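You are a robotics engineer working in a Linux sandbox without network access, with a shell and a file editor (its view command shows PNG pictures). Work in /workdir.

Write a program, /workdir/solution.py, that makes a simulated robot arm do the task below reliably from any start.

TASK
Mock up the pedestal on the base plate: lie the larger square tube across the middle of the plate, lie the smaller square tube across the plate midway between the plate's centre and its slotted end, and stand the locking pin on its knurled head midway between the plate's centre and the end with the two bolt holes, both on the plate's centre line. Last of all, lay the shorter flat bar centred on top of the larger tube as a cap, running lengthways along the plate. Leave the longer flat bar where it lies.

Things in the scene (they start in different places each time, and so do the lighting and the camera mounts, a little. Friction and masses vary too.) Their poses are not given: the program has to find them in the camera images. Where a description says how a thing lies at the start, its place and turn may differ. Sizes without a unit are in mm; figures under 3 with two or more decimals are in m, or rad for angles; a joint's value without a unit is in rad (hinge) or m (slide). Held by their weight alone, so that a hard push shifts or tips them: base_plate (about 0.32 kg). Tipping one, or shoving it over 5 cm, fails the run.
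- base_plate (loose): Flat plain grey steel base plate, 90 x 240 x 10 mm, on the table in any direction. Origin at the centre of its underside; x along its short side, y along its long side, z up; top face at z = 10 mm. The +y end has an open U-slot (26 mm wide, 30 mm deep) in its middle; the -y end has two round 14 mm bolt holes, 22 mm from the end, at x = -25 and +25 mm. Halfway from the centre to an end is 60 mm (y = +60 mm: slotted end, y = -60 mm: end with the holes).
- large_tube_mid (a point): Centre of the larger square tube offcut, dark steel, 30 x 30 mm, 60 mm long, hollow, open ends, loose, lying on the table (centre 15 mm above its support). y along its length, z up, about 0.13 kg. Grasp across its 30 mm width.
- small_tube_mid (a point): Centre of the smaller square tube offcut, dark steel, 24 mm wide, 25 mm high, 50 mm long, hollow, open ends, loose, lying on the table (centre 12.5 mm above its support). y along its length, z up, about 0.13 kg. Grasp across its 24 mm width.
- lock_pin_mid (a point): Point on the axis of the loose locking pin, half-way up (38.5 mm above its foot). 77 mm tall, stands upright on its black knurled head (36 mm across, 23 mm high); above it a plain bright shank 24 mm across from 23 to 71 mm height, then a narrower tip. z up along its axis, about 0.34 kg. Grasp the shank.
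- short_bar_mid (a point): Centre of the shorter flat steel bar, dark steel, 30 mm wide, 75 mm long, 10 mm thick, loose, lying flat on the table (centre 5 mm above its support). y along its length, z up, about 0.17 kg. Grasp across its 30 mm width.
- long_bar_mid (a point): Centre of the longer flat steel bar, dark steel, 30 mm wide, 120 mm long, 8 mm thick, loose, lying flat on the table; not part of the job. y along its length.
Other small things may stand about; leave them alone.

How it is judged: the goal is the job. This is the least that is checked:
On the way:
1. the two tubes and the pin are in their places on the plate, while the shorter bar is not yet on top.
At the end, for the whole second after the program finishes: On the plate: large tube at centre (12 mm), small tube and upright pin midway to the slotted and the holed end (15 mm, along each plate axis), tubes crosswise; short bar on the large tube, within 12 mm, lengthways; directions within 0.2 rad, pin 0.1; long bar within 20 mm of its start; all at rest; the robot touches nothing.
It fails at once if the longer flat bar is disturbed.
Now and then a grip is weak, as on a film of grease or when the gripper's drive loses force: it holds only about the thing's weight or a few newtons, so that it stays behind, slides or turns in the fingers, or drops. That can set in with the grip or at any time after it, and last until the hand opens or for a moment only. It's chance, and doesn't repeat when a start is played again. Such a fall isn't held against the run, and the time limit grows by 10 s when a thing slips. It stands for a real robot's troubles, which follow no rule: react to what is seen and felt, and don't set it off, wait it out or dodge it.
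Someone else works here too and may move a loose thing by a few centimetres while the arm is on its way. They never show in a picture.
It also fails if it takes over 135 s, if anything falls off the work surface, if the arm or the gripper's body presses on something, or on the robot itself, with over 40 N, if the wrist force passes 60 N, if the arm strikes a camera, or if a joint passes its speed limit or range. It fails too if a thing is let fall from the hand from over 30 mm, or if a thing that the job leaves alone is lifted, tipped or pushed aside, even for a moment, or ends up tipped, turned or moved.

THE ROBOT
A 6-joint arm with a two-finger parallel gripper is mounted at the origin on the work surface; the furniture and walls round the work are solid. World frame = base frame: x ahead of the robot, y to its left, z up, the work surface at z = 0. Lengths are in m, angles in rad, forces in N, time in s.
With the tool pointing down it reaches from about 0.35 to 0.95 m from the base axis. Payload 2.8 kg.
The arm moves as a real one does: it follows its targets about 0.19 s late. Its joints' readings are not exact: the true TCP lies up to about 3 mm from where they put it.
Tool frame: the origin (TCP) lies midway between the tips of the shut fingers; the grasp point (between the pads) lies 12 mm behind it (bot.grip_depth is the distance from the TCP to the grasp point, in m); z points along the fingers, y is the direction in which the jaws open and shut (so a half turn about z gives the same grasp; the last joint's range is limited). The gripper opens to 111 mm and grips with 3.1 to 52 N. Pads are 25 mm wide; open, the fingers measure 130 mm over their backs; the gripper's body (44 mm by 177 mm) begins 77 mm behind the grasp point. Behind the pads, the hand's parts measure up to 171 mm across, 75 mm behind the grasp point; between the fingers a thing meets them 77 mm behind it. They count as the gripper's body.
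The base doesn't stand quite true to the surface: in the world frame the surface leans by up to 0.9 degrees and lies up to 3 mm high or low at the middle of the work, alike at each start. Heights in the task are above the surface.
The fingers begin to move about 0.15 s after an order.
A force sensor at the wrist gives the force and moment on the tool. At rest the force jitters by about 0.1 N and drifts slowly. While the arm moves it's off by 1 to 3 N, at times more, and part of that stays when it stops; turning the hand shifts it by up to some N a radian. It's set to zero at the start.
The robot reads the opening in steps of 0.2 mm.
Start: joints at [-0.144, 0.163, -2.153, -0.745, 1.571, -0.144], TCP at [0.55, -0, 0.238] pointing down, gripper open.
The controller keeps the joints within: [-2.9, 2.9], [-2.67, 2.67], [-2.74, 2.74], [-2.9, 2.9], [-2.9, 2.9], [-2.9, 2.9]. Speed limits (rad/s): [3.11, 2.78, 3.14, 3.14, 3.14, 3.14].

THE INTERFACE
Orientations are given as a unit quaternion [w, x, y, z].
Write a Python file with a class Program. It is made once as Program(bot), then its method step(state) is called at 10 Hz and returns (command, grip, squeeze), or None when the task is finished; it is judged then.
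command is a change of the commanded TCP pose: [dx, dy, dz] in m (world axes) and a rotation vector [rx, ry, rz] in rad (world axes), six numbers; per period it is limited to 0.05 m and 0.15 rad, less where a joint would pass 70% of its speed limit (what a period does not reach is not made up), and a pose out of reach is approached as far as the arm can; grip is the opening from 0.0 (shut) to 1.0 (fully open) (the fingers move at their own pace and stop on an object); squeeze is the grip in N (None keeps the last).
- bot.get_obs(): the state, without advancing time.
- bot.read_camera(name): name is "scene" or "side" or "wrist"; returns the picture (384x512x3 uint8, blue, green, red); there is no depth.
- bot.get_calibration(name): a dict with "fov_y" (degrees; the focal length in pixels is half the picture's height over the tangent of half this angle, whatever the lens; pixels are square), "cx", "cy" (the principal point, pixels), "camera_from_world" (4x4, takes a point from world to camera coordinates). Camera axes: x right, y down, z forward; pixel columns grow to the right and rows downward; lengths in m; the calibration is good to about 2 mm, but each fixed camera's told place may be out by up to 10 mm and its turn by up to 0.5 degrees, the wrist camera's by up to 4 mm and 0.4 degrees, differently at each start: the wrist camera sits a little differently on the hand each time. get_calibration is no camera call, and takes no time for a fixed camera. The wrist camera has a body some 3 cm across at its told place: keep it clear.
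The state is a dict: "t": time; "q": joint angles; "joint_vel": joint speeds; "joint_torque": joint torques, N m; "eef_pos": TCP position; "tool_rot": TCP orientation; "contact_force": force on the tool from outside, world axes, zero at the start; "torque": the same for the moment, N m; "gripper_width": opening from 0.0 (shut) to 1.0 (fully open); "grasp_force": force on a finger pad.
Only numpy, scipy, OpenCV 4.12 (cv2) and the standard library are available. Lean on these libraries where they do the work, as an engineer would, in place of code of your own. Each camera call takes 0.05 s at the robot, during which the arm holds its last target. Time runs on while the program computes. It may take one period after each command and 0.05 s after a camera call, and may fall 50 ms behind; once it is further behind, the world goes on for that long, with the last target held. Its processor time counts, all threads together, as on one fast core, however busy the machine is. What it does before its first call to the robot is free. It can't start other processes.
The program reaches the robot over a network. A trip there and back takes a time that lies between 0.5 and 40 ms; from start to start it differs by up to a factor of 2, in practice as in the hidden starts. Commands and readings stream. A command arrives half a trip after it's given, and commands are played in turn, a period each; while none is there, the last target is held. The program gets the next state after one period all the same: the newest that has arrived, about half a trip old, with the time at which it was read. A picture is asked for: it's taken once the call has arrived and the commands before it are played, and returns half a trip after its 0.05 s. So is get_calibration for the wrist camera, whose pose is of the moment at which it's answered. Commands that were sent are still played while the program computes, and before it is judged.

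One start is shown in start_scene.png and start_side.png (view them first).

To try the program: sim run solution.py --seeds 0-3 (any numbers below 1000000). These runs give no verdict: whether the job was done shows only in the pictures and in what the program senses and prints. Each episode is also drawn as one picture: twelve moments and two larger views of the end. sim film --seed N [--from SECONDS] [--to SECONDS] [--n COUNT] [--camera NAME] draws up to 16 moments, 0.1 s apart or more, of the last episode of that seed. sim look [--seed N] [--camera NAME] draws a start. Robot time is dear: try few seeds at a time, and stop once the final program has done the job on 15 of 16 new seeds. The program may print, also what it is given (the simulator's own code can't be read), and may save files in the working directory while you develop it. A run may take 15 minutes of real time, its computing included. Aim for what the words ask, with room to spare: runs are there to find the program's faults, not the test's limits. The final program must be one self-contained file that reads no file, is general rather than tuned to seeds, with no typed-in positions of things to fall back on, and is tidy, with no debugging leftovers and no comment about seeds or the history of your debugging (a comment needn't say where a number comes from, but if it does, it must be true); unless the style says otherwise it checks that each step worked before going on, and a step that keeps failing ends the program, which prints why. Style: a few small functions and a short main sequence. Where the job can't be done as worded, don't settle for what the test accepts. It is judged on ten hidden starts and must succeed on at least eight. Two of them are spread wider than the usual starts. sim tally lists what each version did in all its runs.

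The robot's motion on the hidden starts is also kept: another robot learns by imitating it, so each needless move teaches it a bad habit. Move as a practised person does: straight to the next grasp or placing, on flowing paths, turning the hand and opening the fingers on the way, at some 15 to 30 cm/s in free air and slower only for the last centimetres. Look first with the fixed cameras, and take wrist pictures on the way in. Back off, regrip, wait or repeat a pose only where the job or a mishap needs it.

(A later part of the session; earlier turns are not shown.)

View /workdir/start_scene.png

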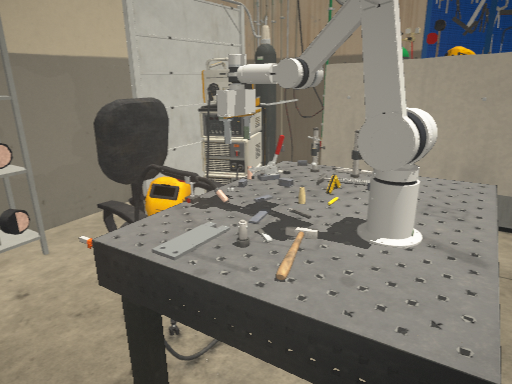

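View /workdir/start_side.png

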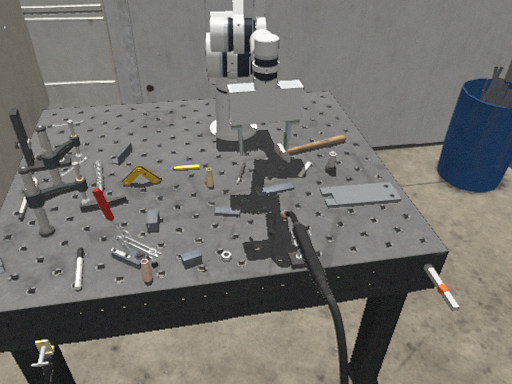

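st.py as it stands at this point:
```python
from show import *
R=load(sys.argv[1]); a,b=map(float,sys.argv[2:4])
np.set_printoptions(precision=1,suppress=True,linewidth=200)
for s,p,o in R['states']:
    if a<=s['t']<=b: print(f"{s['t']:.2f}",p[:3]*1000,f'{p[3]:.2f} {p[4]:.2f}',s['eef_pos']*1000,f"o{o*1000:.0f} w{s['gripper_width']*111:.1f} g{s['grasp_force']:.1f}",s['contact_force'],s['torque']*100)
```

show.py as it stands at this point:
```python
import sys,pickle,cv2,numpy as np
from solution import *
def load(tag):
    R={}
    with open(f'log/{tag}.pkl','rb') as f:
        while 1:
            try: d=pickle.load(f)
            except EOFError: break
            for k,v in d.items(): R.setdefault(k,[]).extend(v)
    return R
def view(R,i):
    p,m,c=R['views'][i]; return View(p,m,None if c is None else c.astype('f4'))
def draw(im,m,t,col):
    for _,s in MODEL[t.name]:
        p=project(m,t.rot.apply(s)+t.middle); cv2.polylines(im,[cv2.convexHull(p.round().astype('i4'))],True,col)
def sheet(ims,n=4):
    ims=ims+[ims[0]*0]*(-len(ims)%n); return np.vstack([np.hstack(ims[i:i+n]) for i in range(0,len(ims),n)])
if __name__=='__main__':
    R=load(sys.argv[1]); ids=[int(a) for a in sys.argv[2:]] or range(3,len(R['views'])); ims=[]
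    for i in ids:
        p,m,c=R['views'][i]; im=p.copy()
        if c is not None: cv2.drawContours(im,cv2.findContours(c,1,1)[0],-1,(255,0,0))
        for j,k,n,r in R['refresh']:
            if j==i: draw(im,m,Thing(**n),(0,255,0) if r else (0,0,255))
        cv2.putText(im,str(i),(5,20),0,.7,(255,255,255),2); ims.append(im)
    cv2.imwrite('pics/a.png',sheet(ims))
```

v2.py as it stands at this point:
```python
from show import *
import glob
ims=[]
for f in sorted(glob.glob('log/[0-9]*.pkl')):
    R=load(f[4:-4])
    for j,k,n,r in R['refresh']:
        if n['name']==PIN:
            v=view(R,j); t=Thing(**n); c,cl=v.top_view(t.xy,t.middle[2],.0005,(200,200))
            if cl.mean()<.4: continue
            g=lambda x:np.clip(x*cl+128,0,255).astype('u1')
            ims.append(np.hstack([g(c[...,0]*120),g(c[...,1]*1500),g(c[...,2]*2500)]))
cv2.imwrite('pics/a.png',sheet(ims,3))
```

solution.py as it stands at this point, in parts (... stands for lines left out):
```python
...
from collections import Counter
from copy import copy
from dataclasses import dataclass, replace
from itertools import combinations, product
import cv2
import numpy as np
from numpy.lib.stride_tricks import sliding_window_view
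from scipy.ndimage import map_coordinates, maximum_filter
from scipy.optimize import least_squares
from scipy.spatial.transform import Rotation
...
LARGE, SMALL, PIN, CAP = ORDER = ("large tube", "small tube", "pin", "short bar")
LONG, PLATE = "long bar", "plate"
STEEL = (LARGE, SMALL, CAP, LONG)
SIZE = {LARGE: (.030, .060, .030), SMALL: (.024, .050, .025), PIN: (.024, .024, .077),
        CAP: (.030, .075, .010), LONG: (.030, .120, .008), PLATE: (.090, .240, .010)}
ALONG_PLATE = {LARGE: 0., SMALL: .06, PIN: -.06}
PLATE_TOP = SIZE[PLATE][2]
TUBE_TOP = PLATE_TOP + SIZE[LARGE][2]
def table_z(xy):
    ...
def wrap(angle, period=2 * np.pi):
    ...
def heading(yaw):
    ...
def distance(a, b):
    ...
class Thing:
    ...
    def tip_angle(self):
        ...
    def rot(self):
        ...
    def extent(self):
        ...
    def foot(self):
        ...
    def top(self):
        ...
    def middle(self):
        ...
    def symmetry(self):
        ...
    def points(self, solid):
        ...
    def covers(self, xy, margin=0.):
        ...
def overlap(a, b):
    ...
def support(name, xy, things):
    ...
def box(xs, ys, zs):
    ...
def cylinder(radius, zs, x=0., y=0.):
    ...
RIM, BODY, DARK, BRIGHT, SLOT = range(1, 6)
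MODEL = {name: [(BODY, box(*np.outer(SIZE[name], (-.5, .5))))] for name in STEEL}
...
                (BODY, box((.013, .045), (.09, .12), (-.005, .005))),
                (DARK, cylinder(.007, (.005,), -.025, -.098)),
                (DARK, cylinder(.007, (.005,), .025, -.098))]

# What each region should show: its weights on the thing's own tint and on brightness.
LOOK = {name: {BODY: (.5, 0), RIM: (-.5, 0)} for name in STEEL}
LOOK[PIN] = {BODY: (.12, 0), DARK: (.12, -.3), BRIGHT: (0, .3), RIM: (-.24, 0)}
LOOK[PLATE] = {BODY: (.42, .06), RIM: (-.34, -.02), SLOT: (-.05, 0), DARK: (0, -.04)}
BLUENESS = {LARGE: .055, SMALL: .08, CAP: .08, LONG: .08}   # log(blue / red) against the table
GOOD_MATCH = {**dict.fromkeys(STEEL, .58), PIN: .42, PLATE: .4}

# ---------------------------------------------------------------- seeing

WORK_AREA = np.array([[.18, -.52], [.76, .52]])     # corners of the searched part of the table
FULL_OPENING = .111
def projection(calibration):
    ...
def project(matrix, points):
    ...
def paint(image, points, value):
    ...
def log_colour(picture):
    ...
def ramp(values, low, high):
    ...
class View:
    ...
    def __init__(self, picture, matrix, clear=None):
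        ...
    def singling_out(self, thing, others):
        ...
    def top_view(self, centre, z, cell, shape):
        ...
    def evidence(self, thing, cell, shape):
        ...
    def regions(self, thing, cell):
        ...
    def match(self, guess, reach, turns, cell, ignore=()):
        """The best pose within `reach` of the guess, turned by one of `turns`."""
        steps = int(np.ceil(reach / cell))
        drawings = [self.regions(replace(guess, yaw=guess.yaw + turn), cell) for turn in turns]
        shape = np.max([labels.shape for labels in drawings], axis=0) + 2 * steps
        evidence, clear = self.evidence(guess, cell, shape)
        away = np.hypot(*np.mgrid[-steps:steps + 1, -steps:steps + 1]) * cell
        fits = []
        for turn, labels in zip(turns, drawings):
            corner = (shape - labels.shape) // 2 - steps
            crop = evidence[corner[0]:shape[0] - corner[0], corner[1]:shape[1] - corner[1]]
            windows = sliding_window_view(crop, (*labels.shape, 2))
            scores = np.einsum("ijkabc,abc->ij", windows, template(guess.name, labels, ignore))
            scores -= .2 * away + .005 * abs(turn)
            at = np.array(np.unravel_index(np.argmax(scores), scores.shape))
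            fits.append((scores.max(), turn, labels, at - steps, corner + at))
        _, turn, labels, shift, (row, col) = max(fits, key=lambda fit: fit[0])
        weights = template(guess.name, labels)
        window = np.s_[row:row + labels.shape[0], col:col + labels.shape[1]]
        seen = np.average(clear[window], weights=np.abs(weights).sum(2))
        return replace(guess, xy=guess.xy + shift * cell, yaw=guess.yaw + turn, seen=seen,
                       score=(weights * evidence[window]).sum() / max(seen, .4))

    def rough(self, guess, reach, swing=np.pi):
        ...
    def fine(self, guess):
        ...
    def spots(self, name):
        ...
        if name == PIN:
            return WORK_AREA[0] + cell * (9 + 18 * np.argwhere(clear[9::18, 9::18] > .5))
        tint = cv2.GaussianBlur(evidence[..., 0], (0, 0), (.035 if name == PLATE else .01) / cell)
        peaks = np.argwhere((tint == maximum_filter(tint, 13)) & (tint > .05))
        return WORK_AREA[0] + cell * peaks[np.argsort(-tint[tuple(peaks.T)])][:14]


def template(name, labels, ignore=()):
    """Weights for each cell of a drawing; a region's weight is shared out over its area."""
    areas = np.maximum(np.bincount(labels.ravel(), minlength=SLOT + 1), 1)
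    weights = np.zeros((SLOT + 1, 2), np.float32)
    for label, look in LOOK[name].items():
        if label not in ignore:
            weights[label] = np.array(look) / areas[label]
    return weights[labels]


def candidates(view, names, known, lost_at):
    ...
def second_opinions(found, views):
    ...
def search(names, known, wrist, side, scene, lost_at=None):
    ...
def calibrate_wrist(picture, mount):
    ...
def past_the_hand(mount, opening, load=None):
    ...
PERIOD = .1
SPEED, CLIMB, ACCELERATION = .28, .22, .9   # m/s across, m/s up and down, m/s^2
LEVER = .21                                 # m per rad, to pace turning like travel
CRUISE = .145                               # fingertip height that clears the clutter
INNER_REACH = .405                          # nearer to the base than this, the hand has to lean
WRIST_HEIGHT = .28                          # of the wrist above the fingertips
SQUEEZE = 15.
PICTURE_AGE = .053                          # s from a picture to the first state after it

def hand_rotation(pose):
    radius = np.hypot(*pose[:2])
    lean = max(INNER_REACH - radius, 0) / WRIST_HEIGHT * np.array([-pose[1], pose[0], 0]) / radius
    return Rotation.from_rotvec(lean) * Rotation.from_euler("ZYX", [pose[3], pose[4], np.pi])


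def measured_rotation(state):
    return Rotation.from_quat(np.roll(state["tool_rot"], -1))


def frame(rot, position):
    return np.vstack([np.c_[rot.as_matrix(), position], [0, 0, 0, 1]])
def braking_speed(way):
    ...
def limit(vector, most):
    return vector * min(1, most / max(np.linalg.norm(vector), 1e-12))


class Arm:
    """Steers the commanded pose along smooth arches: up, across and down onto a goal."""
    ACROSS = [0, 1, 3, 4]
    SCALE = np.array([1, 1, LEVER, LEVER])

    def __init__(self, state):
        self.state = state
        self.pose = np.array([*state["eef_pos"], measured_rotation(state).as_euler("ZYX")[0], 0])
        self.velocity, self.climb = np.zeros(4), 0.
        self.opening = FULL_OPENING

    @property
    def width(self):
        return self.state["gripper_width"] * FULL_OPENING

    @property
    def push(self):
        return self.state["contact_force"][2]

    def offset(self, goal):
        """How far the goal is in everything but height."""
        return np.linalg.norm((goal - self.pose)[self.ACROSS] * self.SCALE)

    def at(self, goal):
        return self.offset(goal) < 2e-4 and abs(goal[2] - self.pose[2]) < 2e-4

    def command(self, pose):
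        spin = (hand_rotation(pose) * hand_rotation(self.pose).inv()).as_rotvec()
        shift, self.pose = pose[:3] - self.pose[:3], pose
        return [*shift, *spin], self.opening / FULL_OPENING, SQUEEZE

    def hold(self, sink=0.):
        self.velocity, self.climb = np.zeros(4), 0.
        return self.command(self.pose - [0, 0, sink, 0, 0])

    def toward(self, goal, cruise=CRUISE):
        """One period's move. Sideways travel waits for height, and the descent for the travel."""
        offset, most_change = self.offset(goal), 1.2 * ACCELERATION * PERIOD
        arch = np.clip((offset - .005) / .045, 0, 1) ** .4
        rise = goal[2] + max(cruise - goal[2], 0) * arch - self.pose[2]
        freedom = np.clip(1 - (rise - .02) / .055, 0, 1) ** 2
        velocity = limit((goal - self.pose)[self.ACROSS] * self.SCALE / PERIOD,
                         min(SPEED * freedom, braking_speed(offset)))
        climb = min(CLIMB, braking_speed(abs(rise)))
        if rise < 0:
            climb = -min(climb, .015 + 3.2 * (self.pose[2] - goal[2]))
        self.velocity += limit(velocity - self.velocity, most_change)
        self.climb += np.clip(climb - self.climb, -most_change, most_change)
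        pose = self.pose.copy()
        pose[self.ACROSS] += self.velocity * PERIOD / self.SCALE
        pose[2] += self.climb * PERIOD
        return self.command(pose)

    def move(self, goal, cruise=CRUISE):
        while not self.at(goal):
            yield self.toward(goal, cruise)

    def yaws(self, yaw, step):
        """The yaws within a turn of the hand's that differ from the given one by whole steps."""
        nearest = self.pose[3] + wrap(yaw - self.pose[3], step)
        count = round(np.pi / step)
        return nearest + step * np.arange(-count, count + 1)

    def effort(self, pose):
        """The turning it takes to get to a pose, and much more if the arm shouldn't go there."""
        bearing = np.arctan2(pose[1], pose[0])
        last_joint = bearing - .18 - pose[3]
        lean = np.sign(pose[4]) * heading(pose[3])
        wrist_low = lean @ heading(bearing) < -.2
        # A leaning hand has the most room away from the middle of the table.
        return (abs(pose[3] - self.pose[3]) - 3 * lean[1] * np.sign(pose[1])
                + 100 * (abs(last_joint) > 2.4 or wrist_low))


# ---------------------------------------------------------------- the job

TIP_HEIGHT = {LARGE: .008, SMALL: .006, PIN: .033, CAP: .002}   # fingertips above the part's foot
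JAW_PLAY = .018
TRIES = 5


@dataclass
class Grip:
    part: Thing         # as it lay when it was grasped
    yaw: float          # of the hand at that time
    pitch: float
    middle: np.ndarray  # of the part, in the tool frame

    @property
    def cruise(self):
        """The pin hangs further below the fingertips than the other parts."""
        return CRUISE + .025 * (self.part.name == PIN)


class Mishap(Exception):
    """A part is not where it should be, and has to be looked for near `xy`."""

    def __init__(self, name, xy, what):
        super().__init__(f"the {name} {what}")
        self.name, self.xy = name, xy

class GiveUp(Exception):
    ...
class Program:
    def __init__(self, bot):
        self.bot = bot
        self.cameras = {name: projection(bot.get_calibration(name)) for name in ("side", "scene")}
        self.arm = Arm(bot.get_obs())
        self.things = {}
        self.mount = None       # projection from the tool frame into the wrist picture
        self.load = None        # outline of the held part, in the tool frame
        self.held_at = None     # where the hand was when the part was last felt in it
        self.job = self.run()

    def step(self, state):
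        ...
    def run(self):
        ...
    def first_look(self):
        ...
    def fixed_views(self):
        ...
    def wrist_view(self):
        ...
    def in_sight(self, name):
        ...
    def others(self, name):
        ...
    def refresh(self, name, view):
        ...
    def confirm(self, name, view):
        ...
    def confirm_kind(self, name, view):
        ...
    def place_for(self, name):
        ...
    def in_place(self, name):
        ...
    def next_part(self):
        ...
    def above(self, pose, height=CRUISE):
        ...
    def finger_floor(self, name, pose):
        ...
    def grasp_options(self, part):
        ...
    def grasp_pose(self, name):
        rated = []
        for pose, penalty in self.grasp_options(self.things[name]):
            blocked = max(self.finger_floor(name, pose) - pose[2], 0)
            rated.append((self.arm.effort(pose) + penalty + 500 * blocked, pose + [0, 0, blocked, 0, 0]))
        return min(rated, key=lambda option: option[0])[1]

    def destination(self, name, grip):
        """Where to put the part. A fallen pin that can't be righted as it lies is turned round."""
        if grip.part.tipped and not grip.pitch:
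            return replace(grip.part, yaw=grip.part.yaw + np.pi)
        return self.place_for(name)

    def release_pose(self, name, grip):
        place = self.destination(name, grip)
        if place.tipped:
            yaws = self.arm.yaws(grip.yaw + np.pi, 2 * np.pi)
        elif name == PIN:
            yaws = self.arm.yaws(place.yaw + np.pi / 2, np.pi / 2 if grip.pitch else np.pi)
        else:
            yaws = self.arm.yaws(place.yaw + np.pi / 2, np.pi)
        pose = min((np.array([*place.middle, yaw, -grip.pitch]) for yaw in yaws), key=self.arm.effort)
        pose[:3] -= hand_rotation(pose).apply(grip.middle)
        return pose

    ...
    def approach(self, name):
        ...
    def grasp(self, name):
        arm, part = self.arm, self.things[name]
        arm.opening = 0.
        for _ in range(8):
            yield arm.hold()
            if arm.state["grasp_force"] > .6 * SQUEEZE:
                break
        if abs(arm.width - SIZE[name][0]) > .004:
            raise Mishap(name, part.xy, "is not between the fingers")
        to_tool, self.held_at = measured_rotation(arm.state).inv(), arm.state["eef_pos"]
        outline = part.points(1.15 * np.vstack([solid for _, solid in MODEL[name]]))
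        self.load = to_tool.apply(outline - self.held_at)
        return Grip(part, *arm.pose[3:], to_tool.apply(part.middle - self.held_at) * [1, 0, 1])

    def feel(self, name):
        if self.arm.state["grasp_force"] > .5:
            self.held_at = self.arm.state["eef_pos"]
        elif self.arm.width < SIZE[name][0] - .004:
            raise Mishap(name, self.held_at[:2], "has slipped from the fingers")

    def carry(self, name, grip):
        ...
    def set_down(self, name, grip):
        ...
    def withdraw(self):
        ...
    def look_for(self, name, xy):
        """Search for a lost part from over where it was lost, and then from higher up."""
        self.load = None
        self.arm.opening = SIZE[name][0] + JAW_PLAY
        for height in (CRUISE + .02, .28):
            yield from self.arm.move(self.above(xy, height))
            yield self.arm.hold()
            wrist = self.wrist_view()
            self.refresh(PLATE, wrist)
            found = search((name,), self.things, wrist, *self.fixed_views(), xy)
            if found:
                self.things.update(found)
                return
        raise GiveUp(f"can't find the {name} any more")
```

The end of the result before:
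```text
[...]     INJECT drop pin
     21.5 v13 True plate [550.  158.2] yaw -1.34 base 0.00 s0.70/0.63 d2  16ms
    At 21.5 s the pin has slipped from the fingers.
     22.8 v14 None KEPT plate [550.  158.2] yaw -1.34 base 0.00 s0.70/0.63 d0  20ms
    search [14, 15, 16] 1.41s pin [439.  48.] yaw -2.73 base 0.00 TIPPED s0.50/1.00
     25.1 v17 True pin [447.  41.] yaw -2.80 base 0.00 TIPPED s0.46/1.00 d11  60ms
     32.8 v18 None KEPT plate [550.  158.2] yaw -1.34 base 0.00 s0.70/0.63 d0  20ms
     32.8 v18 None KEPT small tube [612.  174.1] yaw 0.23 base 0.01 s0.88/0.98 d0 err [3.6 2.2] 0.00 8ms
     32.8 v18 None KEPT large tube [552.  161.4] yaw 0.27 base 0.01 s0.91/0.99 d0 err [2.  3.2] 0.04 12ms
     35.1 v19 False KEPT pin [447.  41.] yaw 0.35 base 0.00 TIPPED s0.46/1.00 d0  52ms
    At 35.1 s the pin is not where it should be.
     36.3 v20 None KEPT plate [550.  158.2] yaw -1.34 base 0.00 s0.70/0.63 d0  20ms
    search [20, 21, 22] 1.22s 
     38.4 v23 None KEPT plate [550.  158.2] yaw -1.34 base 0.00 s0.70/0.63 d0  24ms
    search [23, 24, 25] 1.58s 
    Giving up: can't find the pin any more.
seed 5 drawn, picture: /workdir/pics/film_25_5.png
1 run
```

```bash
cd /workdir; python3 st.py 56617991 25 35 | awk 'NR%3==0'; python3 show.py 56617991 13 14 15 17 18 19 20 23
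```

View /workdir/pics/a.png

```text
25.39 [442.5  47.4  50.9] -1.20 0.00 [438.1  47.7  69.4] o42 w42.0 g0.0 [-0.8  0.1 -1. ] [1.3 0.8 0.5]
25.69 [445.6  44.8  14.1] -1.22 0.00 [443.2  46.4  38.3] o42 w42.0 g0.0 [ 2.1  0.5 -0.1] [ 1.1 -3.7 -0.3]
25.99 [445.6  44.8   2.5] -1.22 0.00 [442.8  45.4   8.5] o42 w42.0 g0.0 [ 0.5 -0.4 -0.1] [-3.4 -2.8 -2.3]
26.29 [445.6  44.8   1.9] -1.22 0.00 [445.7  44.8   3. ] o0 w41.8 g0.0 [ 0.1 -0.2 -0.1] [-1.  -2.5 -1.7]
26.59 [445.6  44.8  12.7] -1.22 0.00 [446.2  44.7   3. ] o0 w24.1 g15.0 [0.2 0.  0.9] [-0.3  1.5 -0.9]
26.89 [445.6  44.8  78.3] -1.22 0.00 [447.9  44.6  27.2] o0 w24.1 g15.0 [ 0.7  0.5 -2.1] [ 3.2 -1.9 -2. ]
27.19 [445.7  44.7 144.3] -1.26 0.00 [448.3  44.5  94.5] o0 w24.1 g15.0 [ 0.1  0.8 -1.2] [-0.6 -3.1 -3.2]
27.49 [446.   43.9 170. ] -1.61 0.00 [448.2  44.6 156.1] o0 w24.1 g15.0 [ 2.   0.2 -0.9] [ 0.4 -2.7 -2.1]
27.79 [446.3  42.9 170. ] -2.01 0.00 [446.9  43.5 169.2] o0 w24.1 g15.0 [-0.7 -0.5 -3.1] [ 0.9 -2.3 -3. ]
28.09 [446.6  42.  170. ] -2.41 0.00 [446.8  42.6 168.8] o0 w24.1 g15.0 [-0.4 -0.3 -1.8] [-0.5 -6.1 -0.1]
28.39 [447.   41.1 170. ] -2.81 0.00 [447.2  41.7 169. ] o0 w24.1 g15.0 [ 1.4 -0.3 -3. ] [ 0.  -4.9 -1.1]
28.69 [447.3  40.1 170. ] -3.21 0.00 [448.2  35.8 169.6] o0 w24.1 g15.0 [-2.3  1.2 -4.4] [18.1 -1.3 -0.1]
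28.99 [447.6  39.2 170. ] -3.61 0.00 [429.4 -43.1 169.6] o0 w24.1 g15.0 [ 1.3 -0.3 -4.4] [-9.  -4.8 -2.8]
29.29 [448.   38.3 170. ] -4.01 0.00 [ 381.3 -132.6  170.2] o0 w24.1 g15.0 [-0.2 -0.6 -4.4] [-20.   -0.4   1.8]
29.59 [448.3  37.5 149.9] -4.34 0.00 [ 315.6 -204.7  173.9] o0 w24.1 g15.0 [ 1.4 -2.  -0.7] [-20.7  18.5  -0.9]
29.89 [448.3  37.5  83.9] -4.37 0.00 [ 282.2 -256.4  159.7] o0 w24.1 g15.0 [-2.1 -2.  -1.2] [-22.7  22.1  -2.8]
30.19 [448.3  37.5  27.2] -4.37 0.00 [ 287.  -273.3   97.7] o0 w24.1 g15.0 [-0.1  0.8 -2.3] [-27.4  13.9  -0.7]
30.49 [448.3  37.5   6.7] -4.37 0.00 [ 286.8 -273.    48.1] o0 w24.1 g15.0 [-0.1 -0.7 -2.9] [-22.7  16.1  -0.4]
30.79 [448.3  37.5   1.5] -4.37 0.00 [ 286.2 -271.8   33. ] o0 w24.1 g15.0 [ 0.3 -0.5 -2.7] [-21.7  17.9   0.3]
31.09 [448.3  37.5  -0. ] -4.37 0.00 [ 286.3 -271.5   29.8] o0 w24.1 g15.0 [ 0.2 -0.4 -2.7] [-21.   15.1   0.2]
31.39 [448.3  37.5  -1.5] -4.37 0.00 [ 285.9 -270.8   27.7] o0 w24.1 g15.0 [ 0.2 -0.6 -2.6] [-22.6  16.1  -0.5]
31.69 [448.3  37.5  -3. ] -4.37 0.00 [ 285.6 -270.3   26. ] o0 w24.1 g15.0 [ 0.1 -0.9 -2.7] [-25.   18.4  -1. ]
31.99 [448.3  37.5  24.4] -4.37 0.00 [ 285.3 -269.8   24.4] o38 w24.1 g15.0 [ 0.3 -0.7 -3. ] [-25.3  17.7  -0.6]
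32.29 [448.3  37.5  35.2] -4.37 0.00 [ 289.1 -276.8   52.5] o38 w37.4 g0.0 [ 1.  -0.8  1.6] [-18.    6.2  -2.7]
32.59 [448.3  37.5 100.8] -4.36 0.00 [ 283.8 -266.8   74.3] o38 w38.0 g0.0 [ 0.8 -0.2 -0.3] [-14.2  12.8  -0.5]
32.98 [448.3  37.4 145. ] -4.10 0.07 [ 286.  -271.9  158.3] o42 w38.0 g0.0 [ 0.8 -0.   2.1] [-11.5  11.1  -1.7]
33.28 [448.3  37.4 145. ] -3.72 0.17 [ 285.5 -270.7  170.3] o42 w42.0 g0.0 [ 1.1 -0.1  0.3] [-9.2 11.6 -0.9]
33.58 [448.3  37.4 145. ] -3.33 0.28 [ 287.9 -269.6  171.4] o42 w42.0 g0.0 [-0.1 -0.9  0.2] [-11.   14.5  -2. ]
33.88 [448.3  37.4 145. ] -2.94 0.38 [ 286.3 -266.3  168.5] o42 w42.0 g0.0 [-1.  -1.3 -0.5] [-16.8  15.8  -3.4]
34.18 [448.3  37.3 145. ] -2.56 0.49 [ 286.4 -267.1  168.7] o42 w42.0 g0.0 [-0.2 -0.6  0.6] [-21.1  13.6  -3.3]
34.48 [448.3  37.3 145. ] -2.17 0.59 [ 287.2 -269.6  172.6] o42 w42.0 g0.0 [0.6 0.2 0.7] [-26.8  10.   -5.4]
34.78 [448.3  37.3 145. ] -1.79 0.69 [ 285.3 -271.5  172. ] o42 w42.0 g0.0 [ 1.6 -1.1  0.6] [-37.2   5.2  -3.4]
```

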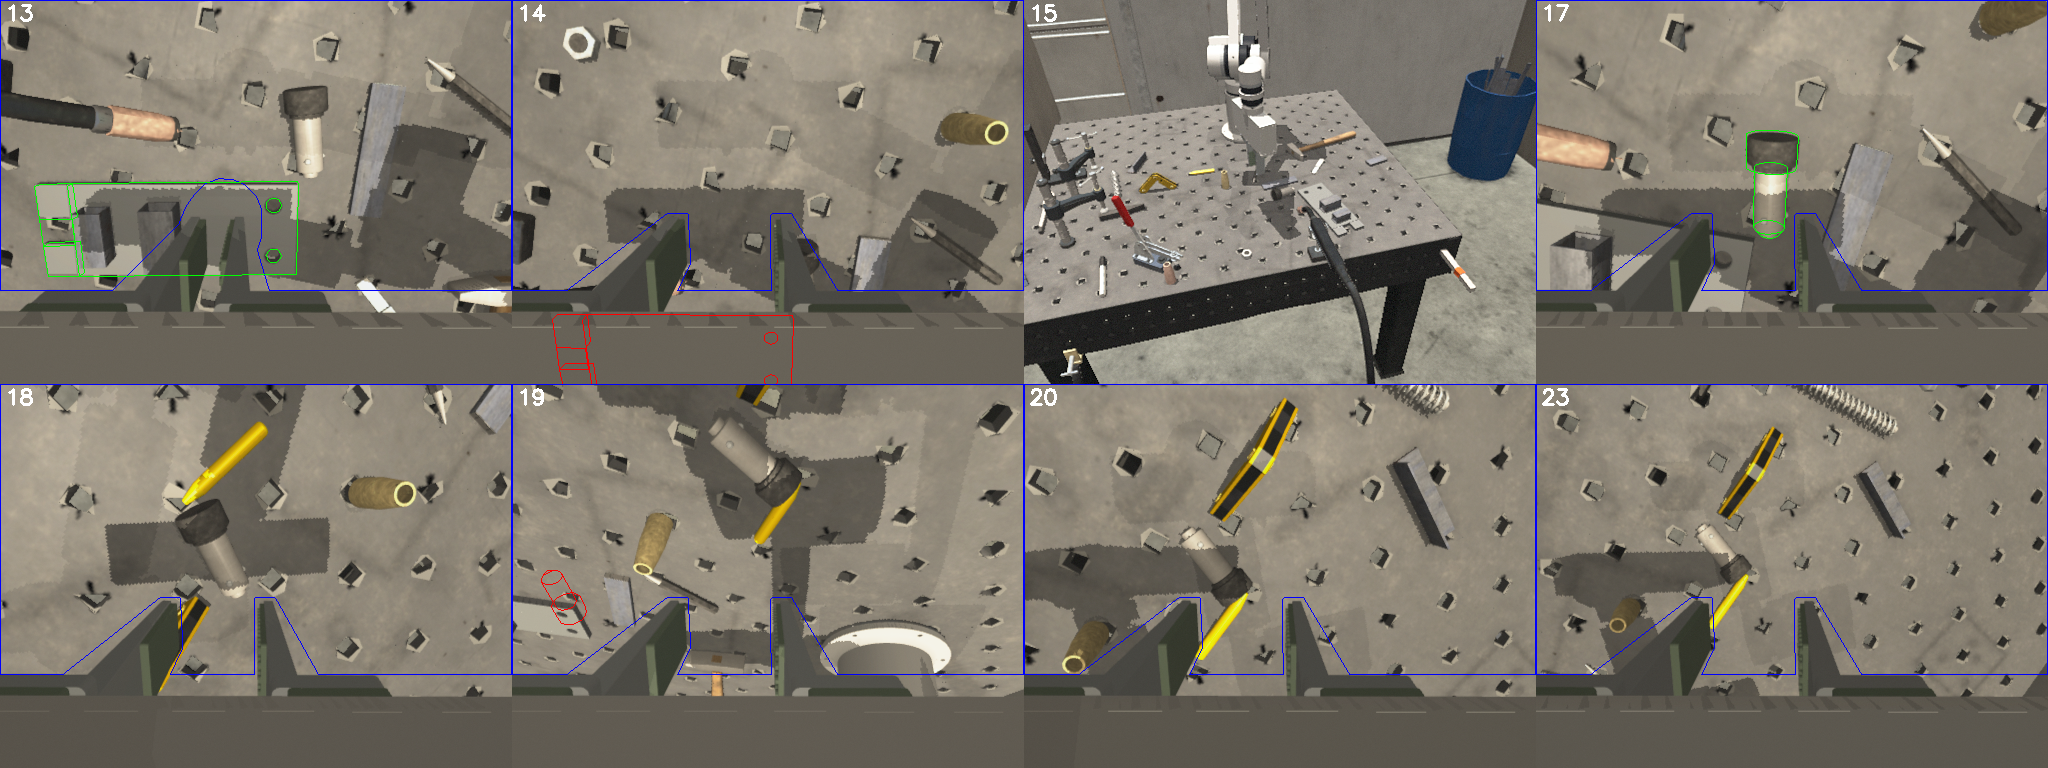

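```bash
cd /workdir; python3 - <<'E'
s=open('solution.py').read()
def rep(a,b):
    global s
    assert a in s,a
    s=s.replace(a,b)
rep('''LOOK[PLATE] =''','''FALLEN_PIN_LOOK = {BODY: (.16, .3), DARK: (.08, -.3), RIM: (-.24, 0)}
LOOK[PLATE] =''')
rep("def template(name, labels","def template(thing, labels")
rep("for label, look in LOOK[name].items():","for label, look in (FALLEN_PIN_LOOK if thing.name == PIN and thing.tipped else LOOK[thing.name]).items():")
rep("template(guess.name,","template(guess,")
a=s.index("    def destination("); b=s.index("        pose = min((np.array([*place.middle")
s=s[:a]+'''    def destination(self, name, grip):
        if grip.turn:
            return replace(grip.part, yaw=grip.part.yaw + grip.turn)
        return self.place_for(name)

    def release_pose(self, name, grip):
        place = self.destination(name, grip)
        step = np.pi / 2 if name == PIN and grip.pitch else np.pi
        yaws = [grip.yaw + grip.turn] if grip.turn else self.arm.yaws(place.yaw + np.pi / 2, step)
'''+s[b:]
rep('''    @property
    def cruise(self):''','''    turn: float         # for a fallen pin that has to be turned round before it can be righted

    @property
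    def cruise(self):''')
rep('''in the tool frame

    turn:''','''in the tool frame
    turn:''')
rep('''        to_tool, self.held_at = measured_rotation(arm.state).inv(), arm.state["eef_pos"]
''','''        to_tool, tips = measured_rotation(arm.state).inv(), arm.state["eef_pos"]
''')
rep('''to_tool.apply(outline - self.held_at)
        return Grip(part, *arm.pose[3:], to_tool.apply(part.middle - self.held_at) * [1, 0, 1])
''','''to_tool.apply(outline - tips)
        turn = np.copysign(2.6, last_joint(arm.pose)) if part.tipped and not arm.pose[4] else 0.
        return Grip(part, *arm.pose[3:], to_tool.apply(part.middle - tips) * [1, 0, 1], turn)
''')
rep('''        if self.arm.state["grasp_force"] > .5:
            self.held_at = self.arm.state["eef_pos"]
        elif self.arm.width < SIZE[name][0] - .004:
            raise Mishap(name, self.held_at[:2], "has slipped from the fingers")
''','''        state = self.arm.state
        if state["grasp_force"] < .5 and self.arm.width < SIZE[name][0] - .004:
            raise Mishap(name, state["eef_pos"][:2], "has slipped from the fingers")
''')
rep("        self.held_at = None     # where the hand was when the part was last felt in it\n","")
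rep('''        bearing = np.arctan2(pose[1], pose[0])
        last_joint = bearing - .18 - pose[3]
''','')
rep("lean @ heading(bearing) < -.2","lean @ pose[:2] < -.2 * np.hypot(*pose[:2])")
rep("abs(last_joint) > 2.4","abs(last_joint(pose)) > 2.4")
rep('''def measured_rotation(''','''def last_joint(pose):
    """Roughly the angle of the arm's last joint at this pose."""
    return np.arctan2(pose[1], pose[0]) - .18 - pose[3]


def measured_rotation(''')
rep('''    def move(self''','''    def settle(self):
        """Come to rest; if the arm could not follow its commands, go on from where it is."""
        for _ in range(2):
            yield self.hold()
        if np.linalg.norm(self.state["eef_pos"] - self.pose[:3]) > .02:
            self.pose[:3] = self.state["eef_pos"]

    def move(self''')
rep('''            yield self.arm.hold()
            wrist =''','''            yield from self.arm.settle()
            wrist =''')
open('solution.py','w').write(s)
E
python3 mkdev.py inject.txt; sim run dev.py --seeds 5-7 | grep -v -E "True (plate|large|small|short)|KEPT plate"
```

```text
seed 5: ran (53.83 s, 2.17 s of it while the program computed)
  peaks (forces smoothed over 0.04 s; joint_speed as a share of its limit): {'wrist_N': 13.6, 'joint_speed': 0.43}
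  printed:
    log 67335968
    search [2, 0, 1] 0.12s plate [550.  158.2] yaw -1.35 base 0.00 s0.71/0.90
    search [2, 0, 1] 0.89s large tube [ 501. -266.] yaw 0.33 base 0.00 s0.87/0.84 | small tube [ 420. -245.] yaw -0.87 base 0.00 s0.76/0.82 | short bar [335. 409.] yaw 0.30 base 0.00 s0.79/1.00 | long bar [386.  50.] yaw 0.46 base 0.00 s0.78/1.00
    search [2, 0, 1] 0.22s pin [ 533. -167.] yaw 0.00 base 0.00 s0.55/1.00
     18.1 v11 True pin [ 533. -165.] yaw 0.00 base 0.00 s0.55/1.00 d2  8ms
     18.5 v12 True pin [ 533. -164.] yaw 0.00 base 0.00 s0.56/1.00 d1  4ms
    INJECT drop pin
    At 21.5 s the pin has slipped from the fingers.
    search [14, 15, 16] 1.18s pin [445.  46.] yaw -2.80 base 0.00 TIPPED s0.49/1.00
     23.7 v17 True pin [445.  45.] yaw -2.80 base 0.00 TIPPED s0.55/1.00 d1  52ms
     24.3 v18 True pin [446.  45.] yaw -2.77 base 0.00 TIPPED s0.52/0.98 d1  36ms
     30.8 v20 None KEPT small tube [612.  174.1] yaw 0.23 base 0.01 s0.88/0.98 d0 err [3.3 5. ] 0.02 8ms
     30.8 v20 None KEPT large tube [552.  162.4] yaw 0.25 base 0.01 s0.90/0.98 d0 err [2.  5.8] 0.04 4ms
     31.5 v21 True pin [447.  39.] yaw -0.17 base 0.00 TIPPED s0.56/0.99 d6  56ms
     38.0 v23 None KEPT small tube [612.  174.1] yaw 0.23 base 0.01 s0.88/0.98 d0 err [3.3 5. ] 0.02 12ms
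     38.0 v23 None KEPT large tube [552.  162.4] yaw 0.25 base 0.01 s0.90/0.98 d0 err [2.  5.8] 0.04 8ms
     38.7 v24 True pin [451.  33.] yaw -2.77 base 0.00 TIPPED s0.53/0.99 d7  36ms
     45.2 v26 None KEPT small tube [612.  174.1] yaw 0.23 base 0.01 s0.88/0.98 d0 err [2.1 1.6] -0.01 12ms
     45.2 v26 None KEPT large tube [552.  162.4] yaw 0.25 base 0.01 s0.90/0.98 d0 err [0.4 4.2] 0.01 8ms
     45.9 v27 True pin [452.  28.] yaw -0.17 base 0.00 TIPPED s0.55/1.00 d5  52ms
     52.4 v29 None KEPT small tube [612.  174.1] yaw 0.23 base 0.01 s0.88/0.98 d0 err [2.1 1.6] -0.01 12ms
     52.4 v29 None KEPT large tube [552.  162.4] yaw 0.25 base 0.01 s0.90/0.98 d0 err [0.4 4.2] 0.01 8ms
    Giving up: the pin is still not in place after 5 tries.
seed 6: stopped at 23.50 s: the force at the wrist passed 60 N (23.5 s, 2.11 s of it while the program computed)
  peaks (forces smoothed over 0.04 s; joint_speed as a share of its limit): {'wrist_N': 61.14, 'joint_speed': 0.47}
  printed:
    log 67336854
    search [2, 0, 1] 0.13s plate [566.2 200.6] yaw -0.79 base 0.00 s0.74/0.69
    search [2, 0, 1] 1.01s large tube [466. -91.] yaw 1.43 base 0.00 s0.81/1.00 | small tube [ 647. -204.] yaw -0.95 base 0.00 s0.82/1.00 | short bar [473.  33.] yaw 0.78 base 0.00 s0.84/1.00 | long bar [385.  86.] yaw 0.17 base 0.00 s0.84/1.00
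    search [2, 0, 1] 0.26s pin [446. 315.] yaw 0.00 base 0.00 s0.58/1.00
     16.7 v10 True pin [436. 304.] yaw 0.00 base 0.00 s0.65/0.73 d15  4ms
    INJECT drop pin
    At 19.8 s the pin has slipped from the fingers.
    search [12, 13, 14] 1.35s pin [566.  71.] yaw 0.69 base 0.00 TIPPED s0.42/1.00
     22.4 v15 True pin [565.  71.] yaw 0.69 base 0.00 TIPPED s0.50/0.97 d1  32ms
     23.1 v16 False KEPT pin [565.  71.] yaw 0.69 base 0.00 TIPPED s0.50/0.97 d0  64ms
    At 23.1 s the pin is not where it should be.
seed 7: ran (34.22 s, 4.88 s of it while the program computed)
  peaks (forces smoothed over 0.04 s; joint_speed as a share of its limit): {'wrist_N': 8.19, 'joint_speed': 0.41}
  printed:
    log 67337845
    search [2, 0, 1] 0.11s plate [612.6 268.8] yaw -1.71 base 0.00 s0.64/1.00
    search [2, 0, 1] 0.93s large tube [ 485. -120.] yaw 0.06 base 0.00 s0.88/0.73 | small tube [430. 288.] yaw 0.00 base 0.00 s0.61/1.00 | short bar [ 433. -267.] yaw 0.78 base 0.00 s0.83/1.00 | long bar [412.  66.] yaw 0.02 base 0.00 s0.89/1.00
    search [2, 0, 1] 0.27s pin [ 498. -202.] yaw 0.00 base 0.00 s0.58/1.00
     15.9 v11 True pin [ 500. -197.] yaw 0.00 base 0.00 s0.48/1.00 d5  4ms
     16.2 v12 True pin [ 499. -198.] yaw 0.00 base 0.00 s0.59/1.00 d1  4ms
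    INJECT drop pin
    At 19.1 s the pin has slipped from the fingers.
    search [13, 14, 15] 1.59s pin [460. -19.] yaw -2.36 base 0.00 TIPPED s0.52/1.00
     21.9 v16 True pin [460. -20.] yaw -2.38 base 0.00 TIPPED s0.50/0.98 d1  36ms
     22.6 v17 False KEPT pin [460. -20.] yaw -2.38 base 0.00 TIPPED s0.50/0.98 d0  56ms
    At 22.6 s the pin is not where it should be.
    search [18, 19, 20] 1.10s pin [459. -20.] yaw -2.38 base 0.00 TIPPED s0.42/1.00
     25.4 v21 False KEPT pin [459. -20.] yaw -2.38 base 0.00 TIPPED s0.42/1.00 d0  36ms
    At 25.4 s the pin is not where it should be.
    search [22, 23, 24] 1.04s pin [459. -20.] yaw -2.38 base 0.00 TIPPED s0.44/1.00
     28.1 v25 False KEPT pin [459. -20.] yaw -2.38 base 0.00 TIPPED s0.44/1.00 d0  36ms
    At 28.1 s the pin is not where it should be.
    search [26, 27, 28] 1.05s pin [458. -20.] yaw -2.38 base 0.00 TIPPED s0.43/1.00
     30.7 v29 False KEPT pin [458. -20.] yaw -2.38 base 0.00 TIPPED s0.43/1.00 d0  44ms
    At 30.7 s the pin is not where it should be.
    search [30, 31, 32] 1.04s pin [458. -20.] yaw -2.38 base 0.00 TIPPED s0.42/1.00
    Giving up: the pin is still not in place after 5 tries.
seed 5 drawn, picture: /workdir/pics/film_28_5.png
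seed 6 drawn, picture: /workdir/pics/film_28_6.png
seed 7 drawn, picture: /workdir/pics/film_28_7.png
3 run
```

```bash
cd /workdir; python3 st.py 67336854 22 24; python3 show.py 67336854 10 12 15 16; cp pics/a.png pics/b.png;  python3 show.py 67337845 16 17 18 21; python3 -c "
import cv2,numpy as np;cv2.imwrite('pics/a.png',np.vstack([cv2.imread('pics/b.png'),cv2.imread('pics/a.png')]))"; python3 st.py 67335968 30 33 | awk 'NR%3==0'
```

View /workdir/pics/a.png

```text
22.02 [529.6 156.1 154.2] -0.80 0.04 [527.9 160.6 165.5] o42 w42.0 g0.0 [ 0.  -0.2  0.1] [-0.3  1.1  1.1]
22.12 [533.9 146.3 145.1] -0.81 0.13 [528.5 161.5 165.6] o42 w42.0 g0.0 [-1.2  0.2  0.2] [ 3.7  4.  -0.2]
22.22 [539.6 133.6 145. ] -0.82 0.25 [530.9 158.2 161.1] o42 w42.0 g0.0 [-0.5  0.9  0.9] [0.7 1.9 1.6]
22.32 [545.2 120.9 145. ] -0.83 0.36 [533.9 149.9 152.3] o42 w42.0 g0.0 [-2.9  0.2 -0.5] [-3.3 -2.9 -0.6]
22.42 [550.8 108.2 145. ] -0.84 0.48 [539.2 138.2 148.5] o42 w42.0 g0.0 [ 0.7  0.3 -2. ] [-11.9  -8.8   0.3]
22.62 [556.1  95.5 145. ] -0.85 0.59 [551.3 114.  149.1] o42 w42.0 g0.0 [ 0.7 -0.9 -0.4] [-26.8 -23.1  -0. ]
22.72 [561.4  82.8 145. ] -0.87 0.71 [552.6 108.  148.9] o42 w42.0 g0.0 [-1.1  2.2 -0.6] [-21.6 -16.3   0.9]
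22.82 [565.2  73.6 134.2] -0.87 0.79 [557.2  98.9 150.5] o42 w42.0 g0.0 [ 1.   1.1 -0.7] [-24.3 -21.1   0.5]
22.92 [567.3  68.5 112.6] -0.88 0.84 [563.3  87.1 148.7] o42 w42.0 g0.0 [0.1 1.  0.7] [-32.1 -24.5  -0.5]
23.02 [567.6  67.9  90.6] -0.88 0.85 [567.7  77.1 138.4] o42 w42.0 g0.0 [1.  0.9 0.8] [-34.7 -28.2   1.5]
23.12 [567.6  67.9  68.6] -0.88 0.85 [569.5  71.  119.6] o42 w42.0 g0.0 [-1.2 -0.2 -0.5] [-39.9 -30.1   2.7]
23.31 [567.6  67.9  57.4] -0.88 0.85 [567.1  68.9  82.3] o42 w42.0 g0.0 [-0.7  1.  -1.5] [-41.4 -34.7   2.1]
23.41 [567.6  67.9  57. ] -0.88 0.85 [569.8  68.2  73.2] o42 w42.0 g0.0 [-0.6 -0.  -0.4] [-39.  -31.4  -0.3]
30.21 [445.4  41.4  13.2] 1.40 0.00 [447.   41.1   2.5] o38 w37.4 g0.0 [-0.  -0.2  0.8] [-2.   0.4  1. ]
30.51 [445.4  41.4  78.8] 1.40 0.00 [447.6  41.   29.2] o38 w38.0 g0.0 [-1.6  0.4 -0.8] [-0.3 -1.   2.4]
30.81 [445.3  41.1 138.8] 1.40 0.00 [447.3  41.   95.8] o38 w38.0 g0.0 [1.  0.5 2. ] [-4.6  1.7  3.4]
31.21 [445.3  41.1 122. ] 1.40 0.00 [446.2  41.1 141.9] o42 w41.6 g0.0 [ 0.  -0.3  0.1] [-1.4 -1.4  1.3]
31.51 [445.3  41.1  56. ] 1.40 0.00 [452.2  40.6 109.7] o42 w42.0 g0.0 [-0.1 -1.3  0.2] [-4.   2.5  1.6]
31.95 [446.3  35.1  15.7] 1.40 0.00 [449.2  36.7  43.8] o42 w42.0 g0.0 [ 2.6 -0.5 -0.4] [-2.1 -2.5  1.3]
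32.25 [446.3  35.1   3. ] 1.40 0.00 [444.6  35.2  10.9] o42 w42.0 g0.0 [ 0.8 -0.  -0.3] [-0.9  0.7  1.6]
32.55 [446.3  35.1   1.9] 1.40 0.00 [446.6  35.    3.5] o0 w41.8 g0.0 [-0.1 -0.3  0.2] [-3.   1.3 -0.6]
32.85 [446.3  35.1  12.7] 1.40 0.00 [447.   34.9   3. ] o0 w24.1 g15.0 [-0.5 -0.5  1.1] [-3.6  8.3  1.8]
```

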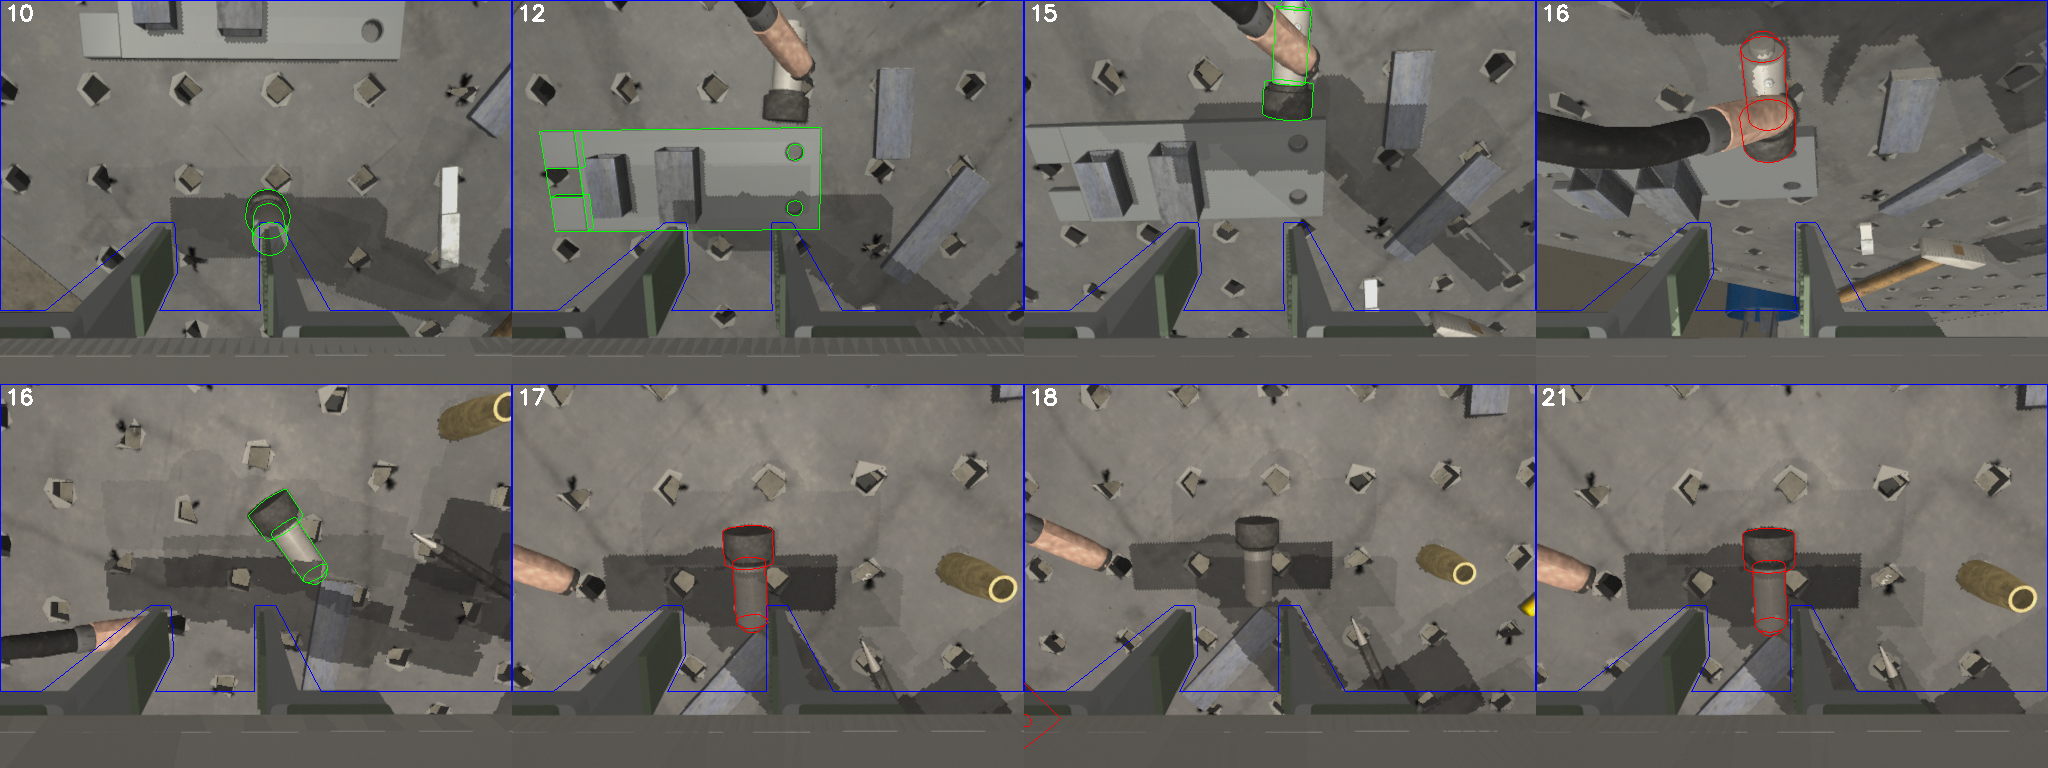

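```bash
cd /workdir; python3 - <<'E'
s=open('solution.py').read()
def rep(a,b):
    global s
    assert a in s,a
    s=s.replace(a,b)
rep("{BODY: (.16, .3), DARK: (.08, -.3), RIM: (-.24, 0)}","{BODY: (.22, .25), DARK: (.1, -.25), RIM: (-.32, 0)}")
rep("< -.2 * np.hypot","< -.35 * np.hypot")
rep("PIN: .42,","PIN: .37,")
rep('''        turn = np.copysign(2.6, last_joint(arm.pose)) if part.tipped and not arm.pose[4] else 0.
''','''        turn = turn_round(part, arm.pose) if part.tipped and not arm.pose[4] else 0.
''')
rep('''class Mishap(''','''def turn_round(pin, pose):
    """The turn that points a fallen pin's tip away from the base, as far as the last joint allows."""
    turns = [turn for turn in (-np.pi, -2.6, 2.6, np.pi) if abs(last_joint(pose) - turn) < 2.65]
    return max(turns, key=lambda turn: heading(pin.yaw + turn - np.pi / 2) @ pin.xy)


class Mishap(''')
open('solution.py','w').write(s)
E
cat > v2.py <<'E'
from show import *
import glob
# true pin scores against the best junk, in every recorded wrist view that holds a pin fit
for f in sorted(glob.glob('log/[0-9]*.pkl')):
    R=load(f[4:-4]); o=[]
    for j,k,n,r in R['refresh']:
        if n['name']==PIN and n['tipped']:
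            v=view(R,j); t=Thing(**n); a=v.fine(t)
            junk=max([m.score for s in v.spots(PIN) for tp in (False,True) for m in [v.rough(Thing(PIN,s,tipped=tp),.04)] if m.seen>.6 and distance(m.xy,t.xy)>.05],default=0)
            o.append(f"{j}:{a.score:.2f}/up{v.rough(replace(t,tipped=False),.04).score:.2f}/junk{junk:.2f}")
    if o: print(f,*o)
E
python3 v2.py; sed -i 's/DROP={PIN:5}/DROP={PIN:1}/' inject.txt; python3 mkdev.py inject.txt; sim run dev.py --seeds 8-10 | grep -v -E "True (plate|large|small|short)|KEPT (plate|small|large)"
```

```text
log/56617991.pkl 17:0.60/up0.42/junk0.24 19:0.04/up0.10/junk0.58
log/67335968.pkl 17:0.59/up0.49/junk0.29 18:0.59/up0.44/junk0.26 21:0.58/up0.41/junk0.21 24:0.60/up0.43/junk0.26 27:0.57/up0.42/junk0.22
log/67336854.pkl 15:0.51/up0.38/junk0.21 16:0.30/up0.24/junk0.46
log/67337845.pkl 16:0.59/up0.35/junk0.38 17:0.50/up0.28/junk0.24 21:0.53/up0.28/junk0.23 25:0.52/up0.28/junk0.23 29:0.52/up0.29/junk0.23
seed 8: ran (50.25 s, 2.27 s of it while the program computed)
  peaks (forces smoothed over 0.04 s; joint_speed as a share of its limit): {'wrist_N': 22.7, 'joint_speed': 0.6}; upsets: ['large_tube was moved 16 mm at 2.9 s']
  printed:
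    log 78847101
    search [2, 0, 1] 0.11s plate [564.6 309.2] yaw 1.80 base 0.00 s0.58/1.00
    search [2, 0, 1] 0.83s large tube [335. 354.] yaw -1.34 base 0.00 s0.78/1.00 | small tube [ 397. -176.] yaw 1.43 base 0.00 s0.74/1.00 | short bar [ 407. -257.] yaw 0.00 base 0.00 s0.81/0.91 | long bar [361.  74.] yaw -0.63 base 0.00 s0.79/1.00
    search [2, 0, 1] 0.22s pin [ 457. -114.] yaw 0.00 base 0.00 s0.49/1.00
     19.4 v10 True pin [ 460. -107.] yaw 0.00 base 0.00 s0.57/1.00 d8  4ms
     19.7 v11 True pin [ 460. -103.] yaw 0.00 base 0.00 s0.45/1.00 d4  4ms
    INJECT drop pin
    At 22.2 s the pin has slipped from the fingers.
    search [12, 13, 14] 1.53s pin [ 413. -131.] yaw -0.91 base 0.00 TIPPED s0.46/0.90
     25.4 v15 True pin [ 413. -132.] yaw -0.91 base 0.00 TIPPED s0.54/1.00 d1  8ms
     26.1 v16 True pin [ 413. -133.] yaw -0.91 base 0.00 TIPPED s0.61/0.94 d1  12ms
     32.8 v18 True pin [ 412. -135.] yaw 1.67 base 0.00 TIPPED s0.58/1.00 d2  12ms
     33.5 v19 True pin [ 416. -135.] yaw 1.71 base 0.00 TIPPED s0.59/1.00 d4  8ms
     39.5 v20 True pin [631.8 325. ] yaw -2.91 base 0.01 s0.71/0.59 d4 err [ 4. -1.] 0.00 4ms
     48.6 v24 None KEPT short bar [571.4 307.6] yaw 1.83 base 0.04 s0.00/0.00 d0 err [0. 0.] 0.02 24ms
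     48.6 v24 True pin [630.8 323. ] yaw -2.91 base 0.01 s0.57/0.98 d2 err [ 4.7 -0.4] -0.01 0ms
    The pedestal is built.
seed 9: ran (68.16 s, 2.62 s of it while the program computed)
  peaks (forces smoothed over 0.04 s; joint_speed as a share of its limit): {'wrist_N': 19.12, 'joint_speed': 0.47}; upsets: ['large_tube was moved 22 mm at 2.4 s']
  printed:
    log 78850796
    search [2, 0, 1] 0.10s plate [603.4 248.6] yaw 1.74 base 0.00 s0.62/1.00
    search [2, 0, 1] 0.86s large tube [ 505. -316.] yaw -1.32 base 0.00 s0.81/1.00 | small tube [ 382. -277.] yaw -1.08 base 0.00 s0.76/1.00 | short bar [487. -90.] yaw -1.08 base 0.00 s0.86/0.84 | long bar [423. 115.] yaw 0.54 base 0.00 s0.87/0.97
    search [2, 0, 1] 0.20s pin [360. 276.] yaw 0.00 base 0.00 s0.54/1.00
     19.1 v11 True pin [364. 274.] yaw 0.00 base 0.00 s0.63/1.00 d4  0ms
     19.5 v12 True pin [364. 273.] yaw 0.00 base 0.00 s0.48/1.00 d1  12ms
    INJECT drop pin
    At 22.1 s the pin has slipped from the fingers.
    search [13, 14, 15] 1.47s pin [324. 281.] yaw -1.71 base 0.00 TIPPED s0.59/0.93
     25.8 v16 True pin [322. 281.] yaw -1.71 base 0.00 TIPPED s0.60/1.00 d2  12ms
     26.4 v17 True pin [321. 281.] yaw -1.71 base 0.00 TIPPED s0.64/0.99 d1  8ms
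     35.4 v19 True pin [321. 281.] yaw 1.41 base 0.00 TIPPED s0.66/1.00 d0  8ms
     36.2 v20 True pin [324. 281.] yaw 1.45 base 0.00 TIPPED s0.67/1.00 d3  8ms
     41.9 v22 True pin [672.4 252.9] yaw -2.98 base 0.01 s0.62/0.69 d5 err [ 5. -2.] 0.00 4ms
     50.3 v26 None KEPT pin [672.4 252.9] yaw -2.98 base 0.01 s0.62/0.69 d0 err [ 1.8 -2. ] 0.00 4ms
     51.8 v27 None KEPT short bar [606.2 237.8] yaw -3.09 base 0.04 s0.59/0.73 d0 err [-5. -8.] 1.46 4ms
    At 53.4 s the short bar is not between the fingers.
    search [28, 29, 30] 0.18s short bar [616. 154.] yaw -1.15 base 0.00 s0.76/1.00
    At 58.3 s the short bar is not between the fingers.
    search [33, 34, 35] 0.12s short bar [617. 153.] yaw -1.17 base 0.00 s0.77/1.00
    At 61.8 s the short bar is not between the fingers.
    search [37, 38, 39] 0.13s short bar [617. 153.] yaw -1.17 base 0.00 s0.77/1.00
    At 65.4 s the short bar is not between the fingers.
    search [41, 42, 43] 0.13s short bar [624. 145.] yaw -1.04 base 0.00 s0.76/1.00
    Giving up: the short bar is still not in place after 5 tries.
seed 10: ran (53.81 s, 3.08 s of it while the program computed)
  peaks (forces smoothed over 0.04 s; joint_speed as a share of its limit): {'wrist_N': 13.49, 'joint_speed': 0.48}
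  printed:
    log 78844453
    search [2, 0, 1] 0.12s plate [562.8 217.6] yaw -2.22 base 0.00 s0.66/0.73
    search [2, 0, 1] 0.67s large tube [290. 315.] yaw -1.19 base 0.00 s0.80/1.00 | small tube [457. -96.] yaw 0.63 base 0.00 s0.69/1.00 | short bar [ 336. -238.] yaw -0.54 base 0.00 s0.70/1.00 | long bar [365. 117.] yaw -0.22 base 0.00 s0.79/1.00
    search [2, 0, 1] 0.22s pin [ 479. -222.] yaw 0.00 base 0.00 s0.51/1.00
     17.7 v10 True pin [ 481. -221.] yaw 0.00 base 0.00 s0.56/1.00 d2  4ms
     18.1 v11 True pin [ 481. -220.] yaw 0.00 base 0.00 s0.58/1.00 d1  4ms
    INJECT drop pin
    At 20.6 s the pin has slipped from the fingers.
    search [12, 13, 14] 1.26s pin [ 399. -165.] yaw -2.17 base 0.00 TIPPED s0.58/1.00
     23.3 v15 True pin [ 397. -165.] yaw -2.15 base 0.00 TIPPED s0.67/1.00 d2  8ms
     24.1 v16 True pin [ 398. -165.] yaw -2.15 base 0.00 TIPPED s0.60/1.00 d1  12ms
    At 25.6 s the pin has slipped from the fingers.
    search [17, 18, 19] 0.99s pin [ 401. -168.] yaw -2.15 base 0.00 TIPPED s0.53/1.00
     27.9 v20 True pin [ 398. -166.] yaw -2.15 base 0.00 TIPPED s0.61/1.00 d4  4ms
     36.3 v22 True pin [ 393. -168.] yaw 1.56 base 0.00 TIPPED s0.65/1.00 d5  8ms
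     37.1 v23 True pin [ 393. -167.] yaw 1.54 base 0.00 TIPPED s0.68/1.00 d1  8ms
     43.5 v24 None KEPT pin [517.1 252.4] yaw -0.62 base 0.01 s0.00/0.00 d0 err [0. 0.] 0.00 3ms
     52.3 v28 True pin [514.1 253.4] yaw -0.62 base 0.01 s0.51/1.00 d3 err [-3.4  2.1] 0.01 8ms
    The pedestal is built.
seed 8 drawn, picture: /workdir/pics/film_31_8.png
seed 9 drawn, picture: /workdir/pics/film_31_9.png
seed 10 drawn, picture: /workdir/pics/film_31_10.png
3 run
```

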